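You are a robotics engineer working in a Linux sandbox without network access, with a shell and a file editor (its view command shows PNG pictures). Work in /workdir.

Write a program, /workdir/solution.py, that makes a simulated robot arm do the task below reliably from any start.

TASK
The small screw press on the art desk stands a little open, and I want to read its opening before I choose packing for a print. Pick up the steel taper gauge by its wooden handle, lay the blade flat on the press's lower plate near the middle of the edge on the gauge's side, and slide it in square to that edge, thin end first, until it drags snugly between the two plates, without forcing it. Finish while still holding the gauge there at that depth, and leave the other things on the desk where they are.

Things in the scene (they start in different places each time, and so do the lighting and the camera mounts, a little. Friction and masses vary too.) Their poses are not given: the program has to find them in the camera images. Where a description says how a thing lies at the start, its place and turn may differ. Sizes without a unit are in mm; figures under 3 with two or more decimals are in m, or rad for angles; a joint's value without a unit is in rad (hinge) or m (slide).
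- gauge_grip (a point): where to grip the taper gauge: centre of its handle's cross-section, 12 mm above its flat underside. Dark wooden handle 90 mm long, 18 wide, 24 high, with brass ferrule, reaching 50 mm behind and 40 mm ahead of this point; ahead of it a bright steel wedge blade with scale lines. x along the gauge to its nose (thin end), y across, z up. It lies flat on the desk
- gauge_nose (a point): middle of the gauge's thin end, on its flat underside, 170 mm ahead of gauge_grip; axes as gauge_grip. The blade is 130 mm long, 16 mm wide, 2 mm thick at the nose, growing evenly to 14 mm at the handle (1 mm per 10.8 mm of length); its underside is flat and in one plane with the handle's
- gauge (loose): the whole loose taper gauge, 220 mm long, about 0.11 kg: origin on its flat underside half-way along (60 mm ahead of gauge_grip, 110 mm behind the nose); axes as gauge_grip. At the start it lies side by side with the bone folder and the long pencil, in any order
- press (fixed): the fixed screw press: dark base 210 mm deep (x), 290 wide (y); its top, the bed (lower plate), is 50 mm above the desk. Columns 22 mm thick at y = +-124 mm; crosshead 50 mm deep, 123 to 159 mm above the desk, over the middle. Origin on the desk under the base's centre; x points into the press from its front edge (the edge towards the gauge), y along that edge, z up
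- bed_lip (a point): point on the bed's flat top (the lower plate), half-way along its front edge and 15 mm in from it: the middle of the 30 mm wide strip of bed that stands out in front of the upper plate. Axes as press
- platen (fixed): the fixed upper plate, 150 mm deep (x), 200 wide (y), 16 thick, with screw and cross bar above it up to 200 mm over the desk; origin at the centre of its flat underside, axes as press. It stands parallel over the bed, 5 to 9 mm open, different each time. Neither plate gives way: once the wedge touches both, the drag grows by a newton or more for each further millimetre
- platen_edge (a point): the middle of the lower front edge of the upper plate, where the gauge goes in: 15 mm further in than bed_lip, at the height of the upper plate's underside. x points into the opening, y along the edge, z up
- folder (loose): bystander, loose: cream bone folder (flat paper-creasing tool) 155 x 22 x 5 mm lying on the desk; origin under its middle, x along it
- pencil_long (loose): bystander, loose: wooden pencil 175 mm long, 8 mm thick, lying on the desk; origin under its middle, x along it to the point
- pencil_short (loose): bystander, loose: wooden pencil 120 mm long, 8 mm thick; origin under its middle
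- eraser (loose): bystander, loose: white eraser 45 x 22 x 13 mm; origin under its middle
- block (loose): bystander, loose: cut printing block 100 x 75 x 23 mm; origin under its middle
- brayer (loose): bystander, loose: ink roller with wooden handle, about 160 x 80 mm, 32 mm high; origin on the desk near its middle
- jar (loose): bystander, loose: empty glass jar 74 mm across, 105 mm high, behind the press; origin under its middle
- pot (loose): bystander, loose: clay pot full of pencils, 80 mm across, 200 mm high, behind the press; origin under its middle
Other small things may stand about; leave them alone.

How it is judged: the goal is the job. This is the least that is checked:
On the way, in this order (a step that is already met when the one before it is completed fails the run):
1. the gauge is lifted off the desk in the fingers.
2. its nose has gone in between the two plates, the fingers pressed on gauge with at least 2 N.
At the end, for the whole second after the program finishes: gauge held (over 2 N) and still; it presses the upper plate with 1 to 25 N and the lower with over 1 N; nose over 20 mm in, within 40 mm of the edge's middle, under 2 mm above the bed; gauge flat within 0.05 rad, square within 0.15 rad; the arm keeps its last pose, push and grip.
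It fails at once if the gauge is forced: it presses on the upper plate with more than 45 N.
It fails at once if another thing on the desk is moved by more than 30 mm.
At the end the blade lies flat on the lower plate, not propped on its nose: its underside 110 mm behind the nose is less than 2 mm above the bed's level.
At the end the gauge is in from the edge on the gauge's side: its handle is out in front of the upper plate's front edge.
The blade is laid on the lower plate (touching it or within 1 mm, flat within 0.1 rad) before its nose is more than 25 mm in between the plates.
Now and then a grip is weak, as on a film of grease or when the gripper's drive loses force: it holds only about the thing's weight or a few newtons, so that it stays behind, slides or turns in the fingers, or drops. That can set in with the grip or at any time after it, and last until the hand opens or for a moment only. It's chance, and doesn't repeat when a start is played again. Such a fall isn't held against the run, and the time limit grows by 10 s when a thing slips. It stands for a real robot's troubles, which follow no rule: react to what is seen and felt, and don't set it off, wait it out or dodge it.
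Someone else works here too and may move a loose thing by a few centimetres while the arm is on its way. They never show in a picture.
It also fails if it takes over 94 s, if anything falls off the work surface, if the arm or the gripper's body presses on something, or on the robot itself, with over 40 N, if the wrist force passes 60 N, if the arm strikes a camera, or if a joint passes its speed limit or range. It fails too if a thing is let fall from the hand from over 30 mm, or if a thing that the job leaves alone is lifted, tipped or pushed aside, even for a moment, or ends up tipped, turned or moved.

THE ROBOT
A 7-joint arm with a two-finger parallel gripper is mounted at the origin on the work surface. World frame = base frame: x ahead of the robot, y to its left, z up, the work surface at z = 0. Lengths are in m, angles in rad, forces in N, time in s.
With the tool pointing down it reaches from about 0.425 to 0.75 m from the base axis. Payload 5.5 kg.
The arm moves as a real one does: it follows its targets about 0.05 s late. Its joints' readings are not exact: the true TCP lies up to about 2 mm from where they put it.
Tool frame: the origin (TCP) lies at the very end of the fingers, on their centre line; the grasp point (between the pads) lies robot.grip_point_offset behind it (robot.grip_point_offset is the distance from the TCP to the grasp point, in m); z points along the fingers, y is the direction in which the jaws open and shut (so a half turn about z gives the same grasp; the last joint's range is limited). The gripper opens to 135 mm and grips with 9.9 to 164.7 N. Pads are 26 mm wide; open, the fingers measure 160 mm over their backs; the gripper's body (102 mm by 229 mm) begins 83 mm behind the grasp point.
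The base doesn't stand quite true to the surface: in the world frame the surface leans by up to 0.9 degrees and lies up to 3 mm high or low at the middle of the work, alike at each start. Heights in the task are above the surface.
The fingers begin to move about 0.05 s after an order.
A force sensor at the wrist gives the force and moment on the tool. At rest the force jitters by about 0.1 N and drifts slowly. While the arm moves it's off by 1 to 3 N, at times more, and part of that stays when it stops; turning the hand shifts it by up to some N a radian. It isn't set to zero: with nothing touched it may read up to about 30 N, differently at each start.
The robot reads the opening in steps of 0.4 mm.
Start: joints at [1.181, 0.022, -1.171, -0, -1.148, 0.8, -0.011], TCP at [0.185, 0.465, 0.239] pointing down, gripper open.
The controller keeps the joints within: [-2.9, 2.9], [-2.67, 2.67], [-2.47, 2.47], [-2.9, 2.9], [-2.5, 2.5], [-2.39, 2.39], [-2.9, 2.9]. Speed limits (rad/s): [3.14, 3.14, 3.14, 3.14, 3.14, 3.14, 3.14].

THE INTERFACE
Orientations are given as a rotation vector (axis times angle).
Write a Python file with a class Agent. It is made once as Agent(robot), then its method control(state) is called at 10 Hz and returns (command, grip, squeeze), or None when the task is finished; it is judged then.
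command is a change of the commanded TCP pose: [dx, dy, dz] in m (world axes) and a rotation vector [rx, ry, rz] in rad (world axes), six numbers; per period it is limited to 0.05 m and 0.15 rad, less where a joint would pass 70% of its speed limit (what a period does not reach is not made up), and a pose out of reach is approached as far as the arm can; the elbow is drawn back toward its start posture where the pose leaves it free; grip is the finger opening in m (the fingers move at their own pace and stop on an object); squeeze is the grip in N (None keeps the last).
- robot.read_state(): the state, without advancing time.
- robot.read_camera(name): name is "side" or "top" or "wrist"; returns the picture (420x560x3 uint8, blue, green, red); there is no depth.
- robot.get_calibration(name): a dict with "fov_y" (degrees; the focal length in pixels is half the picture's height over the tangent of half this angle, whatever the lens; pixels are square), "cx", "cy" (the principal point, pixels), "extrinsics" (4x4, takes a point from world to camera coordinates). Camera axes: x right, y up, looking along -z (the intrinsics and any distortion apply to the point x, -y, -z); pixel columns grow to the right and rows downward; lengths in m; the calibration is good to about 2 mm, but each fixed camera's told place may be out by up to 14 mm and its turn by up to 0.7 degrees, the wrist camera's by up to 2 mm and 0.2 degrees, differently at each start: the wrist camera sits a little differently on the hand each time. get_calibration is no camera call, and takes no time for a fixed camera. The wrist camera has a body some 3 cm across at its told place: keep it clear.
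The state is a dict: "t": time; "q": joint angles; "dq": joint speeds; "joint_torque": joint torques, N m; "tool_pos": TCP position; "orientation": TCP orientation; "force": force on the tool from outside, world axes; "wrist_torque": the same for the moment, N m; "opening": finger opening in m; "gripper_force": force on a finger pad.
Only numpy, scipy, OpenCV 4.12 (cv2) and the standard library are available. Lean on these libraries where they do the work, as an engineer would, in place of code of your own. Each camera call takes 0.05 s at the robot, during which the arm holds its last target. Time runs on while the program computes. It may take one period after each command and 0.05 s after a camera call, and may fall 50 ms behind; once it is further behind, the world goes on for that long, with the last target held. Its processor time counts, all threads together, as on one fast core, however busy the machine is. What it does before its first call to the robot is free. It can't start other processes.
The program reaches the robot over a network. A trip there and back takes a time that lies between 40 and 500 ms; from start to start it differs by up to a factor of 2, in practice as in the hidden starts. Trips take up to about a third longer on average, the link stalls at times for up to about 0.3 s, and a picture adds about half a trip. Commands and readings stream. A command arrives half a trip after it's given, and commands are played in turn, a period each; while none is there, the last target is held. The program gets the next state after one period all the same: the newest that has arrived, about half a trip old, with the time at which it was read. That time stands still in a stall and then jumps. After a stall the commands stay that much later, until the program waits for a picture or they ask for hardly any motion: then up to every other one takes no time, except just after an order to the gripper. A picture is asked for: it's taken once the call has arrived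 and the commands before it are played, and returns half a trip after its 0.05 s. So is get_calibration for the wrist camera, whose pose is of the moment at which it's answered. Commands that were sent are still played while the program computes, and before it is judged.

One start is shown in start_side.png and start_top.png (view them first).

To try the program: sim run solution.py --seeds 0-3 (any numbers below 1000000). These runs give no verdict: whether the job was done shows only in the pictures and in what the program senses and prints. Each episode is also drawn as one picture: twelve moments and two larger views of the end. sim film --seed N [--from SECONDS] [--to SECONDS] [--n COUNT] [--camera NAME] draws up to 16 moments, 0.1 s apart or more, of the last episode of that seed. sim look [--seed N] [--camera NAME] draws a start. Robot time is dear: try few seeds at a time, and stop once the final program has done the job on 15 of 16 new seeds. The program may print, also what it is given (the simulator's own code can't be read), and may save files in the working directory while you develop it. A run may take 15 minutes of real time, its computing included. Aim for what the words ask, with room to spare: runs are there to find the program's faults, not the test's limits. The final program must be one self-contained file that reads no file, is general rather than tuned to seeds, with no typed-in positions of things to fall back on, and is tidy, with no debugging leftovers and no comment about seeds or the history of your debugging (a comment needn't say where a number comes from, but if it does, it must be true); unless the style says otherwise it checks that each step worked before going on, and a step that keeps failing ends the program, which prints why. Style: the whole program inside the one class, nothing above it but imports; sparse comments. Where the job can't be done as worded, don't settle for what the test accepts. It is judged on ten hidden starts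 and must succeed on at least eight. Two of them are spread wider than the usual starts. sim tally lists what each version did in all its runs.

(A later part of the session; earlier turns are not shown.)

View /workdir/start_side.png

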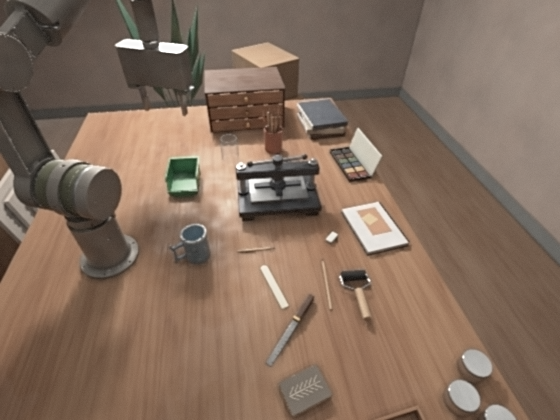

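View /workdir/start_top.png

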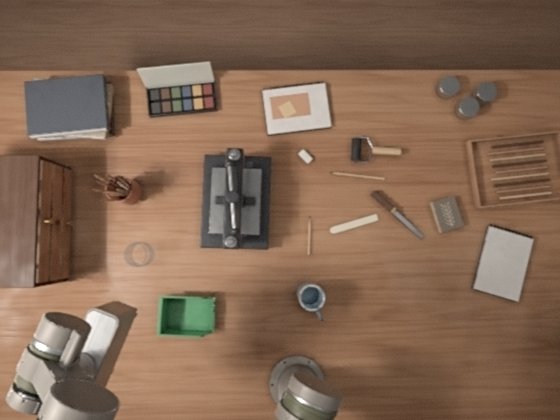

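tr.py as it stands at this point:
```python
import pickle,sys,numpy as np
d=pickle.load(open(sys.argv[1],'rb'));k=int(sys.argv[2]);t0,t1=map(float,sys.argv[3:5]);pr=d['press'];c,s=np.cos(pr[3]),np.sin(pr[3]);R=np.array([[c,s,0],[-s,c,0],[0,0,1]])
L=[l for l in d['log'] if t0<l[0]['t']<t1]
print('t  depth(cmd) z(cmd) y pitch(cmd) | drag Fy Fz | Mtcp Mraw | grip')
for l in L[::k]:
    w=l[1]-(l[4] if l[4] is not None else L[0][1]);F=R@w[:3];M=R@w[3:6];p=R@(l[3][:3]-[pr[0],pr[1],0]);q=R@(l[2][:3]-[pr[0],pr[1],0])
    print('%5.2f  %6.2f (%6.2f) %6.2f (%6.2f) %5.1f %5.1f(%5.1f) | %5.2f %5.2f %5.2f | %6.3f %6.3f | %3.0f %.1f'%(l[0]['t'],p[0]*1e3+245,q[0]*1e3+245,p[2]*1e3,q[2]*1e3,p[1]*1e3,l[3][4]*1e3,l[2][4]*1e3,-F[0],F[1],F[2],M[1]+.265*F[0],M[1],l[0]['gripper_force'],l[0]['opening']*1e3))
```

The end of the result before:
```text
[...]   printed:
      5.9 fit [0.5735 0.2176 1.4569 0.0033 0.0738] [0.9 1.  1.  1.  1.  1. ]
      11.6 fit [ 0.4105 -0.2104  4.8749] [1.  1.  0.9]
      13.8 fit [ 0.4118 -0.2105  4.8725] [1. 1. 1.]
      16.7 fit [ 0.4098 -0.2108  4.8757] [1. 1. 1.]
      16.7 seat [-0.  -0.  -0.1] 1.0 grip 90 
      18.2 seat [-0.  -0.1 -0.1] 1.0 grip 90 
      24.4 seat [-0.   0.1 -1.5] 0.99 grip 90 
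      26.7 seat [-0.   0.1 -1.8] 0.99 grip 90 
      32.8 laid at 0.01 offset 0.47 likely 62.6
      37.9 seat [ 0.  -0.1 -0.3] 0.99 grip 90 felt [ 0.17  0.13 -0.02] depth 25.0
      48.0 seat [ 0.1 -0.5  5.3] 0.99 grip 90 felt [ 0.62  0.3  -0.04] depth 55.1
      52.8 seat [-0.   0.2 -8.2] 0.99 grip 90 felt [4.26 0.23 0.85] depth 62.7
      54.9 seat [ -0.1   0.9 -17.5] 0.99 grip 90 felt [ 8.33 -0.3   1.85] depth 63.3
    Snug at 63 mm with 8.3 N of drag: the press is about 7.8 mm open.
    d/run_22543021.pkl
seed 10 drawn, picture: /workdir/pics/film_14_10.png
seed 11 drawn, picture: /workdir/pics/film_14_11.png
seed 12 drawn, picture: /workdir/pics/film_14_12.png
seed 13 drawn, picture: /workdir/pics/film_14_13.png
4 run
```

```bash
cd /workdir; python3 tr.py d/run_22544449.pkl 1 15.4 24; python3 tr.py d/run_22543021.pkl 1 50.5 57; python3 tr.py d/run_22542816.pkl 1 41 46; python3 tr.py d/run_22542816.pkl 2 19 27; sim film --seed 10 --from 16 --to 24 --n 16 --camera wrist
```

```text
t  depth(cmd) z(cmd) y pitch(cmd) | drag Fy Fz | Mtcp Mraw | grip
15.56  -43.36 (-41.52)  73.43 ( 71.45)   1.2   6.1(  4.1) | -0.00  0.00  0.00 |  0.000  0.000 |  90 17.7
15.65  -43.35 (-39.22)  73.40 ( 70.03)   1.2   6.1(  4.2) | -0.05 -0.21 -0.09 |  0.009 -0.003 |  90 17.7
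15.76  -43.36 (-36.39)  73.38 ( 68.27)   1.2   6.1(  4.3) | -0.14  0.01 -0.05 |  0.040  0.002 |  90 17.7
15.88  -43.36 (-33.23)  73.34 ( 66.31)   1.2   6.1(  4.4) |  0.02 -0.25 -0.09 | -0.004  0.002 |  90 17.7
15.93  -43.35 (-29.96)  73.17 ( 64.28)   1.3   6.1(  4.6) | -0.01  0.09 -0.05 | -0.003 -0.006 |  90 17.7
16.05  -42.85 (-26.81)  72.35 ( 62.33)   1.6   6.1(  4.7) |  0.44 -0.11  0.36 | -0.080  0.037 |  90 17.7
16.14  -40.89 (-23.97)  71.27 ( 60.57)   1.9   6.1(  4.8) |  0.17 -0.02  0.29 | -0.039  0.007 |  90 17.7
16.24  -37.87 (-21.68)  69.79 ( 59.15)   2.2   6.2(  4.9) |  0.24 -0.28  0.35 | -0.064  0.001 |  90 17.7
16.34  -34.46 (-20.15)  68.26 ( 58.19)   1.7   6.3(  5.0) |  0.04 -0.16 -0.08 | -0.010  0.001 |  90 17.7
16.48  -29.81 (-19.59)  66.20 ( 57.85)   0.8   6.4(  5.0) | -0.43 -0.11  0.29 |  0.123  0.010 |  90 17.7
16.57  -26.78 (-19.59)  64.77 ( 57.85)   0.5   6.5(  5.0) | -0.16 -0.05  0.15 |  0.033 -0.009 |  90 17.7
16.67  -26.02 (-19.59)  63.64 ( 57.85)   0.3   7.7(  5.0) | 29.38  1.49  5.47 | -0.680  7.104 |  90 17.7
16.75  -25.74 (-19.34)  61.52 ( 57.95)   0.1  11.8(-16.4) | 38.64  2.02  6.54 | -0.618  9.622 |  90 17.7
17.43  -25.75 (-18.88)  61.52 ( 58.14)   0.1  11.8(-56.1) | 38.71  2.00  6.47 | -0.627  9.630 |  90 17.7
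17.55  -25.75 (-18.63)  61.52 ( 58.25)   0.2  11.8(-77.4) | 38.66  1.89  6.36 | -0.619  9.625 |  90 17.7
17.65  -25.75 (-18.63)  61.52 ( 58.25)   0.1  11.8(-77.4) | 38.66  1.99  6.41 | -0.611  9.632 |  90 17.7
17.70  -25.97 (-18.63)  61.44 ( 58.25)   0.2  10.1(-77.4) | 17.98  2.41  1.75 | -0.088  4.678 |  90 17.7
17.85  -24.49 (-17.79)  59.74 ( 58.24)  -0.8 -62.7(-104.9) | 29.99 -0.21 -3.00 |  0.906  8.854 |  90 17.7
18.56  -24.49 (-16.94)  59.74 ( 58.23)  -0.8 -62.7(-132.4) | 30.11 -0.12 -3.02 |  0.872  8.853 |  90 17.7
18.66  -24.48 (-16.94)  59.74 ( 58.23)  -0.8 -62.7(-132.4) | 30.19 -0.17 -2.98 |  0.848  8.848 |  90 17.7
18.76  -24.49 (-16.94)  59.74 ( 58.23)  -0.8 -62.7(-132.4) | 30.09 -0.11 -3.10 |  0.875  8.849 |  90 17.7
18.88  -23.83 (-16.67)  58.05 ( 58.23)  -2.1 -115.4(-130.2) | 33.38  3.74 -2.63 |  0.795  9.641 |  90 17.7
19.54  -23.84 (-15.90)  58.05 ( 58.23)  -2.1 -115.4(-124.0) | 33.27  3.86 -2.70 |  0.825  9.641 |  90 17.7
19.68  -23.83 (-14.70)  58.05 ( 58.23)  -2.1 -115.4(-114.5) | 33.32  3.93 -2.75 |  0.811  9.641 |  90 17.7
19.73  -23.84 (-13.13)  58.05 ( 58.23)  -2.1 -115.4(-102.5) | 33.28  3.66 -2.76 |  0.821  9.641 |  90 17.7
19.83  -22.00 (-11.27)  57.72 ( 58.23)  -2.2 -118.9(-88.7) | 18.32  1.81  3.17 | -0.190  4.665 |  10 18.1
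19.95  -20.29 ( -9.20)  57.08 ( 58.23)  -4.6 -119.7(-73.8) | 20.62  0.47  2.77 | -0.468  4.996 |  10 18.1
20.05  -17.18 ( -6.99)  57.28 ( 58.23)  -9.0 -119.2(-58.6) | 20.14  1.90  2.39 | -0.399  4.937 |  10 18.1
20.12  -15.50 ( -4.76)  57.35 ( 58.23) -14.2 -113.7(-43.7) | 18.98  0.87  2.45 | -0.237  4.791 |  10 18.1
20.27  -13.48 ( -2.63)  57.46 ( 58.23) -27.7 -95.3(-29.9) | 18.32 -0.70  2.26 | -0.253  4.602 |  10 18.1
20.38  -11.01 ( -0.73)  57.51 ( 58.23) -39.6 -79.7(-17.9) | 15.89 -1.50  1.52 | -0.356  3.855 |  10 18.5
20.48   -7.78 (  0.81)  57.42 ( 58.23) -50.7 -65.6( -8.4) | 12.04 -0.95  2.33 | -0.351  2.840 |  10 18.5
20.57   -4.22 (  1.83)  57.21 ( 58.23) -61.4 -52.0( -2.2) |  6.08  1.17  1.73 | -0.177  1.434 |  10 18.8
20.66   -1.37 (  2.21)  56.97 ( 58.23) -70.0 -41.0(  0.0) |  3.19  0.01 -0.00 | -0.054  0.792 |  10 18.5
20.72    0.39 (  2.20)  56.89 ( 56.64) -76.0 -33.2(  0.0) |  1.71 -0.42 -0.44 | -0.074  0.379 |  10 18.5
20.81    2.81 (  2.20)  56.88 ( 52.39) -84.7 -22.0(  0.0) |  0.28 -0.92  0.02 | -0.148 -0.074 |  10 18.1
20.97    5.23 (  2.19)  56.97 ( 46.23) -95.5  -7.2(  0.0) | -0.16 -0.34  0.12 | -0.107 -0.148 |  10 18.1
21.06    4.74 (  2.18)  57.52 ( 38.92) -98.4  -1.9(  0.0) | -0.33 -0.18  0.45 | -0.046 -0.133 |  10 18.1
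21.15    3.95 (  2.17)  57.83 ( 31.24) -99.5   0.6(  0.0) | -0.30 -0.05  0.61 | -0.050 -0.129 |  10 18.1
21.20    3.65 (  2.16)  57.34 ( 23.93) -99.5   0.7(  0.0) |  0.28  0.49  0.21 | -0.206 -0.132 |  10 18.1
21.37    3.18 (  2.15)  54.84 ( 17.77) -99.7   0.5(  0.0) | -0.06 -0.32  1.65 | -0.124 -0.139 |  10 18.1
21.47    2.94 (  2.14)  48.35 ( 13.52) -99.8   0.8(  0.0) | -0.17 -0.24  0.45 | -0.099 -0.144 |  10 18.1
21.57    2.85 (  2.14)  39.61 ( 11.93) -99.8   1.0(  0.0) | -0.28 -0.09  0.49 | -0.072 -0.146 |  10 18.1
21.67    2.77 (  2.14)  30.99 ( 11.93) -99.4   0.8(  0.0) | -0.38  0.31  0.12 | -0.045 -0.147 |  10 18.1
21.77    2.70 (  2.14)  22.92 ( 11.93) -99.4   1.0(  0.0) |  0.35 -0.20  0.78 | -0.329 -0.236 |  10 18.1
21.86    2.67 (  2.14)  17.85 ( 11.93) -99.3   1.0(  0.0) |  0.20 -0.18  0.57 | -0.278 -0.225 |  10 18.1
21.94    2.65 (  2.14)  14.28 ( 11.93) -99.3   1.0(  0.0) |  0.29 -0.19  0.36 | -0.303 -0.226 |  10 18.1
22.07    2.63 (  2.14)  12.39 ( 15.63) -99.3   1.1(  0.0) |  0.12  0.21  0.90 | -0.184 -0.152 |   0 18.8
22.17    2.61 (  2.14)  12.41 ( 24.89) -99.4   1.3(  0.0) |  0.22 -0.14  1.47 | -0.215 -0.155 |   0 31.7
22.27    2.60 (  2.14)  12.40 ( 36.93) -99.5   1.4(  0.0) |  0.25 -0.02  1.42 | -0.219 -0.154 |   0 35.4
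22.37    2.60 (  2.14)  12.40 ( 48.96) -99.6   1.5(  0.0) |  0.21  0.13  1.44 | -0.209 -0.154 |   0 35.8
22.46    2.60 (  2.14)  12.40 ( 58.22) -99.6   1.5(  0.0) |  0.10  0.04  1.31 | -0.181 -0.155 |   0 35.8
22.56    2.62 (  2.14)  12.76 ( 61.93) -100.0   1.9(  0.0) |  0.32  0.81 -1.09 | -0.243 -0.160 |   0 35.8
22.68    2.60 (  3.31)  21.34 ( 65.63) -99.1  -0.3(  0.0) | -0.13  0.05 -0.61 | -0.112 -0.145 |   0 35.8
22.76    2.60 (  6.45)  33.20 ( 75.57) -98.7  -0.9(  0.0) | -0.08 -0.28  1.32 | -0.129 -0.151 |   0 35.8
22.87    2.64 ( 10.95)  48.77 ( 89.95) -99.7   0.8(  0.0) |  0.13  0.56  2.43 | -0.187 -0.151 |   0 35.8
22.97    2.65 ( 16.23)  58.63 (106.99) -100.0   1.6(  0.0) |  0.05  0.08  2.75 | -0.156 -0.143 |   0 35.8
23.07    2.65 ( 21.72)  63.04 (124.93) -99.6   1.5(  0.0) | -0.30 -0.28  1.47 | -0.072 -0.151 |   0 35.8
23.16    3.16 ( 26.88)  66.78 (141.98) -98.3   1.0(  0.0) |  0.92 -0.23 -0.30 | -0.333 -0.089 |   0 35.8
23.24    5.74 ( 31.19)  75.19 (156.36) -96.4   0.7(  0.0) |  0.89  0.06 -0.02 | -0.333 -0.097 |   0 35.8
23.38   12.29 ( 34.14)  95.65 (166.29) -92.7   1.3(  0.0) | -0.10  0.46  0.73 | -0.113 -0.140 |   0 35.8
23.44   16.06 ( 35.24) 107.48 (170.00) -90.4   1.6(  0.0) | -0.13  0.45  1.24 | -0.110 -0.145 |   0 35.8
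23.52   20.36 ( 35.24) 121.12 (170.00) -87.7   1.8(  0.0) | -0.68  0.27  1.90 |  0.029 -0.152 |   0 35.8
23.65   27.42 ( 35.24) 144.10 (170.00) -82.9   2.0(  0.0) |  0.22  0.33  2.03 | -0.227 -0.169 |   0 35.8
23.77   35.47 ( 33.86) 171.04 (165.82) -76.9   1.9(  0.0) | -0.08  0.23  1.28 | -0.121 -0.143 |   0 35.8
t  depth(cmd) z(cmd) y pitch(cmd) | drag Fy Fz | Mtcp Mraw | grip
50.53   61.52 ( 62.04)  54.33 ( 53.85)   2.4   1.8(  0.7) |  0.63  0.34  0.65 | -0.202 -0.036 |  90 17.7
50.63   61.76 ( 62.21)  54.34 ( 53.85)   2.0   1.6(  0.7) |  0.34  0.27  0.05 | -0.143 -0.054 |  90 17.7
50.75   61.89 ( 62.38)  54.32 ( 53.85)   1.9   1.6(  0.7) |  0.66  0.21  0.57 | -0.214 -0.039 |  90 17.7
50.85   62.03 ( 62.55)  54.29 ( 53.86)   2.0   1.6(  0.7) |  0.61  0.19  1.04 | -0.204 -0.041 |  90 17.7
50.95   62.19 ( 62.72)  54.27 ( 53.87)   2.0   1.7(  0.7) |  0.69  0.21  1.27 | -0.218 -0.037 |  90 17.7
51.05   62.33 ( 62.89)  54.28 ( 53.88)   2.0   1.7(  0.7) |  0.69  0.81  0.92 | -0.198 -0.014 |  90 17.7
51.15   62.47 ( 63.06)  54.43 ( 53.88)   1.8   1.6(  0.7) |  0.81  0.42 -0.54 | -0.064  0.151 |  90 17.7
51.25   62.68 ( 63.23)  54.41 ( 53.87)   1.8   1.6(  0.7) |  1.22  0.55 -0.68 | -0.105  0.218 |  90 17.7
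51.35   62.81 ( 63.40)  54.41 ( 53.85)   2.0   1.7(  0.7) |  0.61 -0.39 -0.93 | -0.080  0.081 |  90 17.7
51.44   62.83 ( 63.57)  54.44 ( 53.84)   2.2   1.8(  0.7) |  1.40 -0.90 -1.36 | -0.070  0.301 |  90 17.7
51.54   62.92 ( 63.74)  54.44 ( 53.82)   2.3   1.9(  0.7) |  1.83 -0.30 -1.39 | -0.058  0.427 |  90 17.7
51.60   63.00 ( 63.91)  54.44 ( 53.80)   2.3   1.9(  0.7) |  2.17 -0.10 -1.50 | -0.074  0.502 |  90 17.7
51.62   63.03 ( 63.91)  54.44 ( 53.80)   2.4   1.9(  0.7) |  2.24 -0.12 -1.52 | -0.067  0.526 |  90 17.7
51.72   63.06 ( 63.91)  54.45 ( 53.80)   2.4   2.3(  0.7) |  0.24 -0.33 -1.91 | -0.039  0.023 |  90 17.7
51.95   63.72 ( 63.91)  54.32 ( 53.80)   2.3   2.9(  0.7) |  4.26  0.99  0.23 | -0.284  0.846 |  90 17.7
52.88   63.72 ( 63.91)  54.32 ( 53.80)   2.3   2.9(  0.7) |  4.17  0.93  0.27 | -0.261  0.846 |  90 17.7
52.97   63.72 ( 63.99)  54.32 ( 53.80)   2.3   2.9(  0.7) |  4.29  0.94  0.30 | -0.289  0.847 |  90 17.7
53.07   63.72 ( 64.07)  54.32 ( 53.80)   2.3   2.9(  0.7) |  4.17  0.93  0.23 | -0.262  0.844 |  90 17.7
53.17   63.72 ( 64.15)  54.32 ( 53.80)   2.3   2.9(  0.7) |  4.22  0.86  0.25 | -0.280  0.838 |  90 17.7
53.26   63.72 ( 64.23)  54.32 ( 53.80)   2.3   2.9(  0.7) |  4.09  0.87  0.25 | -0.250  0.834 |  90 17.7
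53.36   63.72 ( 64.31)  54.33 ( 53.80)   2.3   2.9(  0.7) |  4.21  0.97  0.26 | -0.272  0.842 |  90 17.7
53.45   63.72 ( 64.39)  54.32 ( 53.81)   2.3   2.9(  0.7) |  4.16  0.98  0.23 | -0.255  0.847 |  90 17.7
53.47   63.72 ( 64.47)  54.32 ( 53.81)   2.3   2.9(  0.7) |  4.16  0.85  0.29 | -0.260  0.843 |  90 17.7
53.57   63.91 ( 64.55)  54.32 ( 53.81)   2.3   2.9(  0.7) |  5.58  0.17  0.12 | -0.299  1.180 |  90 17.7
53.65   64.02 ( 64.55)  54.32 ( 53.81)   2.3   2.9(  0.7) |  6.17 -0.09 -0.05 | -0.293  1.342 |  90 17.7
53.75   64.06 ( 64.55)  54.32 ( 53.81)   2.3   2.9(  0.7) |  6.86 -0.36 -0.02 | -0.287  1.533 |  90 17.7
53.97   64.29 ( 64.55)  54.32 ( 53.81)   2.4   3.0(  0.7) |  8.33 -0.55 -0.30 | -0.362  1.846 |  90 17.7
54.98   64.29 ( 64.55)  54.32 ( 53.81)   2.4   3.0(  0.7) |  8.22 -0.70 -0.30 | -0.334  1.845 |  90 17.7
55.08   64.29 ( 64.55)  54.32 ( 53.81)   2.4   3.0(  0.7) |  8.22 -0.54 -0.26 | -0.337  1.841 |  90 17.7
t  depth(cmd) z(cmd) y pitch(cmd) | drag Fy Fz | Mtcp Mraw | grip
41.07   59.02 ( 60.28)  54.99 ( 54.29)   1.2   4.1(  3.2) | -0.38  0.54 -0.25 |  0.119  0.019 |  89 17.7
41.17   59.36 ( 60.63)  54.86 ( 54.28)   1.2   4.1(  3.2) | -0.20  0.28  0.17 |  0.037 -0.017 |  89 17.7
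41.27   59.73 ( 60.98)  54.83 ( 54.28)   1.3   4.1(  3.2) | -0.12  0.20  0.35 |  0.002 -0.030 |  89 17.7
41.38   60.07 ( 61.33)  54.82 ( 54.28)   1.3   4.2(  3.2) | -0.32  0.03  0.28 |  0.054 -0.030 |  89 17.7
41.46   60.36 ( 61.68)  54.81 ( 54.28)   1.3   4.2(  3.2) | -0.17 -0.02  0.29 |  0.017 -0.029 |  89 17.7
41.57   60.73 ( 62.03)  54.79 ( 54.28)   1.3   4.2(  3.2) | -0.19  0.27  0.16 |  0.016 -0.034 |  89 17.7
41.67   61.07 ( 62.38)  54.79 ( 54.28)   1.4   4.2(  3.2) | -0.05  0.35  0.23 | -0.022 -0.036 |  89 17.7
41.78   61.48 ( 62.73)  54.78 ( 54.28)   1.4   4.2(  3.2) | -0.22  0.39  0.25 |  0.009 -0.048 |  89 17.7
41.87   61.81 ( 63.08)  54.79 ( 54.29)   1.0   4.1(  3.2) |  0.04  0.39  0.23 | -0.030 -0.019 |  89 17.7
41.95   62.09 ( 63.43)  54.75 ( 54.29)   1.0   4.1(  3.2) |  0.23  0.20  0.22 | -0.021  0.039 |  89 17.7
42.06   62.43 ( 63.78)  54.68 ( 54.29)   1.0   4.1(  3.2) |  0.47  0.47  0.02 | -0.062  0.064 |  89 17.7
42.17   62.81 ( 64.13)  54.61 ( 54.29)   1.1   4.2(  3.2) |  0.56  0.61  0.04 | -0.040  0.109 |  89 17.7
42.27   63.12 ( 64.48)  54.71 ( 54.29)   1.0   4.2(  3.2) |  2.97  1.46 -1.68 | -0.139  0.648 |  89 17.7
42.38   63.39 ( 64.48)  54.71 ( 54.29)   1.0   4.2(  3.2) |  3.81  1.22 -2.06 | -0.093  0.917 |  89 17.7
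42.47   63.63 ( 64.48)  54.69 ( 54.29)   1.0   4.3(  3.2) |  5.03  0.83 -2.92 | -0.188  1.145 |  89 17.7
42.57   64.51 ( 64.48)  54.56 ( 54.29)   1.1   4.4(  3.2) |  7.67  0.49 -4.09 | -0.312  1.720 |  89 17.7
43.23   64.50 ( 64.48)  54.56 ( 54.29)   1.1   4.4(  3.2) |  7.78  0.50 -3.84 | -0.337  1.725 |  89 17.7
43.32   64.50 ( 64.48)  54.56 ( 53.59)   1.1   4.4(  3.2) |  7.81  0.54 -4.12 | -0.335  1.735 |  89 17.7
43.44   64.50 ( 64.48)  54.56 ( 53.59)   1.1   4.4(  3.2) |  7.81  0.47 -4.02 | -0.346  1.724 |  89 17.7
43.54   64.50 ( 64.48)  54.56 ( 53.59)   1.1   4.4(  3.2) |  7.76  0.59 -3.96 | -0.331  1.726 |  89 17.7
43.62   64.51 ( 64.48)  54.56 ( 53.59)   1.1   4.4(  3.2) |  7.77  0.55 -3.99 | -0.328  1.731 |  89 17.7
44.30   64.50 ( 64.48)  54.56 ( 53.59)   1.1   4.4(  3.2) |  7.81  0.57 -3.97 | -0.348  1.722 |  89 17.7
44.42   64.50 ( 64.48)  54.56 ( 53.59)   1.1   4.4(  3.2) |  7.63  0.61 -3.97 | -0.294  1.728 |  89 17.7
t  depth(cmd) z(cmd) y pitch(cmd) | drag Fy Fz | Mtcp Mraw | grip
19.02  -19.38 (-19.77)  58.66 ( 57.65)   0.6   4.5(  3.2) | -0.00  0.00  0.00 |  0.000  0.000 |  89 17.7
19.22  -19.38 (-19.77)  58.66 ( 57.65)   0.6   4.5(  3.2) |  0.00  0.08  0.04 |  0.005  0.006 |  89 17.7
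19.42  -19.38 (-19.77)  58.66 ( 57.35)   0.6   4.5(  3.2) | -0.03 -0.05 -0.07 |  0.007 -0.001 |  89 17.7
19.62  -19.41 (-19.77)  58.74 ( 57.05)  -0.0   4.6(  3.2) |  0.05  0.19 -0.05 | -0.007  0.005 |  89 17.7
19.80  -19.38 (-19.77)  58.11 ( 56.75)   0.5   4.5(  3.2) | -0.10  0.05 -0.29 |  0.032  0.004 |  89 17.7
19.97  -19.39 (-19.77)  57.92 ( 56.45)   0.5   4.5(  3.2) | -0.20  0.03 -0.05 |  0.069  0.015 |  89 17.7
20.19  -19.38 (-19.77)  57.68 ( 56.15)   0.4   4.5(  3.2) | -0.25  0.02  0.02 |  0.080  0.014 |  89 17.7
20.42  -19.39 (-19.77)  57.39 ( 55.85)   0.4   4.5(  3.2) | -0.33 -0.09 -0.07 |  0.098  0.010 |  89 17.7
20.61  -19.39 (-19.77)  57.12 ( 55.55)   0.5   4.5(  3.2) | -0.47 -0.06 -0.18 |  0.142  0.017 |  89 17.7
20.82  -19.38 (-19.77)  56.82 ( 55.25)   0.6   4.5(  3.2) | -0.33 -0.11 -0.28 |  0.104  0.018 |  89 17.7
21.02  -19.38 (-19.77)  56.32 ( 54.95)   0.7   4.5(  3.2) | -0.51 -0.19 -0.41 |  0.152  0.017 |  89 17.7
21.18  -19.38 (-19.77)  56.06 ( 54.65)   0.7   4.5(  3.2) | -0.39  0.08 -0.33 |  0.113  0.010 |  89 17.7
21.40  -19.36 (-19.77)  55.39 ( 54.35)   1.1   4.4(  3.2) | -0.44  0.07 -0.15 |  0.132  0.014 |  89 17.7
21.62  -19.36 (-19.77)  55.18 ( 54.05)   1.1   4.4(  3.2) | -0.32  0.04 -0.27 |  0.096  0.013 |  89 17.7
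21.82  -19.35 (-19.77)  54.96 ( 53.75)   1.1   4.4(  3.2) | -0.20  0.01  0.13 |  0.044 -0.011 |  89 17.7
22.02  -19.35 (-19.77)  54.74 ( 53.45)   1.2   4.4(  3.2) | -0.15 -0.04  0.57 | -0.040 -0.079 |  89 17.7
22.19  -19.35 (-19.77)  54.55 ( 54.39)   1.2   4.4(  3.2) | -0.17  0.03  1.05 | -0.099 -0.143 |  89 17.7
22.39  -19.35 (-19.77)  54.30 ( 55.48)   1.3   4.4(  3.2) | -0.16 -0.15  1.53 | -0.172 -0.214 |  89 17.7
22.59  -19.34 (-19.77)  54.06 ( 55.48)   1.4   4.4(  3.2) |  0.14 -0.46  2.26 | -0.346 -0.310 |  89 17.7
22.79  -19.34 (-18.57)  54.05 ( 55.36)   1.4   4.4(  3.2) |  0.10 -0.42  2.24 | -0.357 -0.331 |  89 17.7
23.01  -19.34 (-17.37)  54.04 ( 55.24)   1.4   4.4(  3.2) |  0.08 -0.20  2.25 | -0.353 -0.332 |  89 17.7
23.23  -19.31 (-16.17)  54.04 ( 55.12)   1.9   4.3(  3.2) | -0.45 -0.07  2.06 | -0.258 -0.377 |  89 17.7
23.43  -18.18 (-14.97)  54.47 ( 55.00)   1.8   4.4(  3.2) |  0.04  0.25  1.14 | -0.169 -0.159 |  89 17.7
23.62  -16.61 (-13.77)  54.86 ( 54.88)   1.3   4.4(  3.2) | -0.05 -0.08 -0.15 | -0.022 -0.035 |  89 17.7
23.81  -15.37 (-12.57)  54.91 ( 54.76)   1.2   4.5(  3.2) | -0.32 -0.18 -0.28 |  0.056 -0.027 |  89 17.7
23.99  -14.25 (-11.37)  54.91 ( 54.64)   1.2   4.5(  3.2) | -0.25 -0.22 -0.38 |  0.051 -0.015 |  89 17.7
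24.23  -12.87 (-10.17)  54.91 ( 54.52)   1.1   4.5(  3.2) | -0.21 -0.04 -0.39 |  0.036 -0.019 |  89 17.7
24.42  -11.73 ( -8.97)  54.91 ( 54.40)   1.1   4.6(  3.2) | -0.07 -0.18  0.03 | -0.019 -0.037 |  89 17.7
24.58  -10.75 ( -7.77)  55.23 ( 54.28)   1.0   4.6(  3.2) | -0.28  0.13 -0.17 |  0.091  0.016 |  89 17.7
24.82   -9.37 ( -6.17)  55.66 ( 54.24)   0.7   4.6(  3.2) | -0.40 -0.01  0.09 |  0.116  0.008 |  89 17.7
25.00   -8.28 ( -4.57)  55.66 ( 54.19)   0.7   4.7(  3.2) | -0.45 -0.15 -0.31 |  0.134  0.014 |  89 17.7
25.22   -6.83 ( -2.97)  55.66 ( 54.14)   0.7   4.7(  3.2) | -0.12  0.16 -0.40 |  0.041  0.009 |  89 17.7
25.43   -5.16 ( -1.37)  55.66 ( 54.08)   0.7   4.7(  3.2) |  0.01  0.27 -0.81 |  0.006  0.009 |  89 17.7
25.61   -3.71 (  0.23)  55.66 ( 54.03)   0.6   4.7(  3.2) | -0.44  0.19 -0.23 |  0.144  0.027 |  89 17.7
25.82   -2.01 (  1.83)  55.04 ( 53.99)   1.3   4.8(  3.2) | -0.31  0.58 -0.18 |  0.094  0.011 |  89 17.7
26.02   -0.54 (  3.43)  54.73 ( 53.99)   1.6   4.8(  3.2) | -0.33  0.34  0.79 | -0.008 -0.095 |  89 17.7
26.22    1.04 (  5.03)  54.62 ( 54.02)   1.8   4.8(  3.2) |  0.09 -0.08  1.29 | -0.166 -0.141 |  89 17.7
26.39    2.43 (  6.63)  54.58 ( 54.05)   1.8   4.9(  3.2) |  0.28  0.11  1.23 | -0.243 -0.167 |  89 17.7
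26.62    4.21 (  8.23)  54.58 ( 54.08)   1.8   4.9(  3.2) |  0.24  0.04  1.63 | -0.232 -0.169 |  89 17.7
26.81    5.73 (  9.83)  54.57 ( 54.12)   1.9   4.9(  3.2) |  0.17  0.16  1.16 | -0.208 -0.162 |  89 17.7
picture: /workdir/pics/part_0_10.png
```

View /workdir/pics/part_0_10.png

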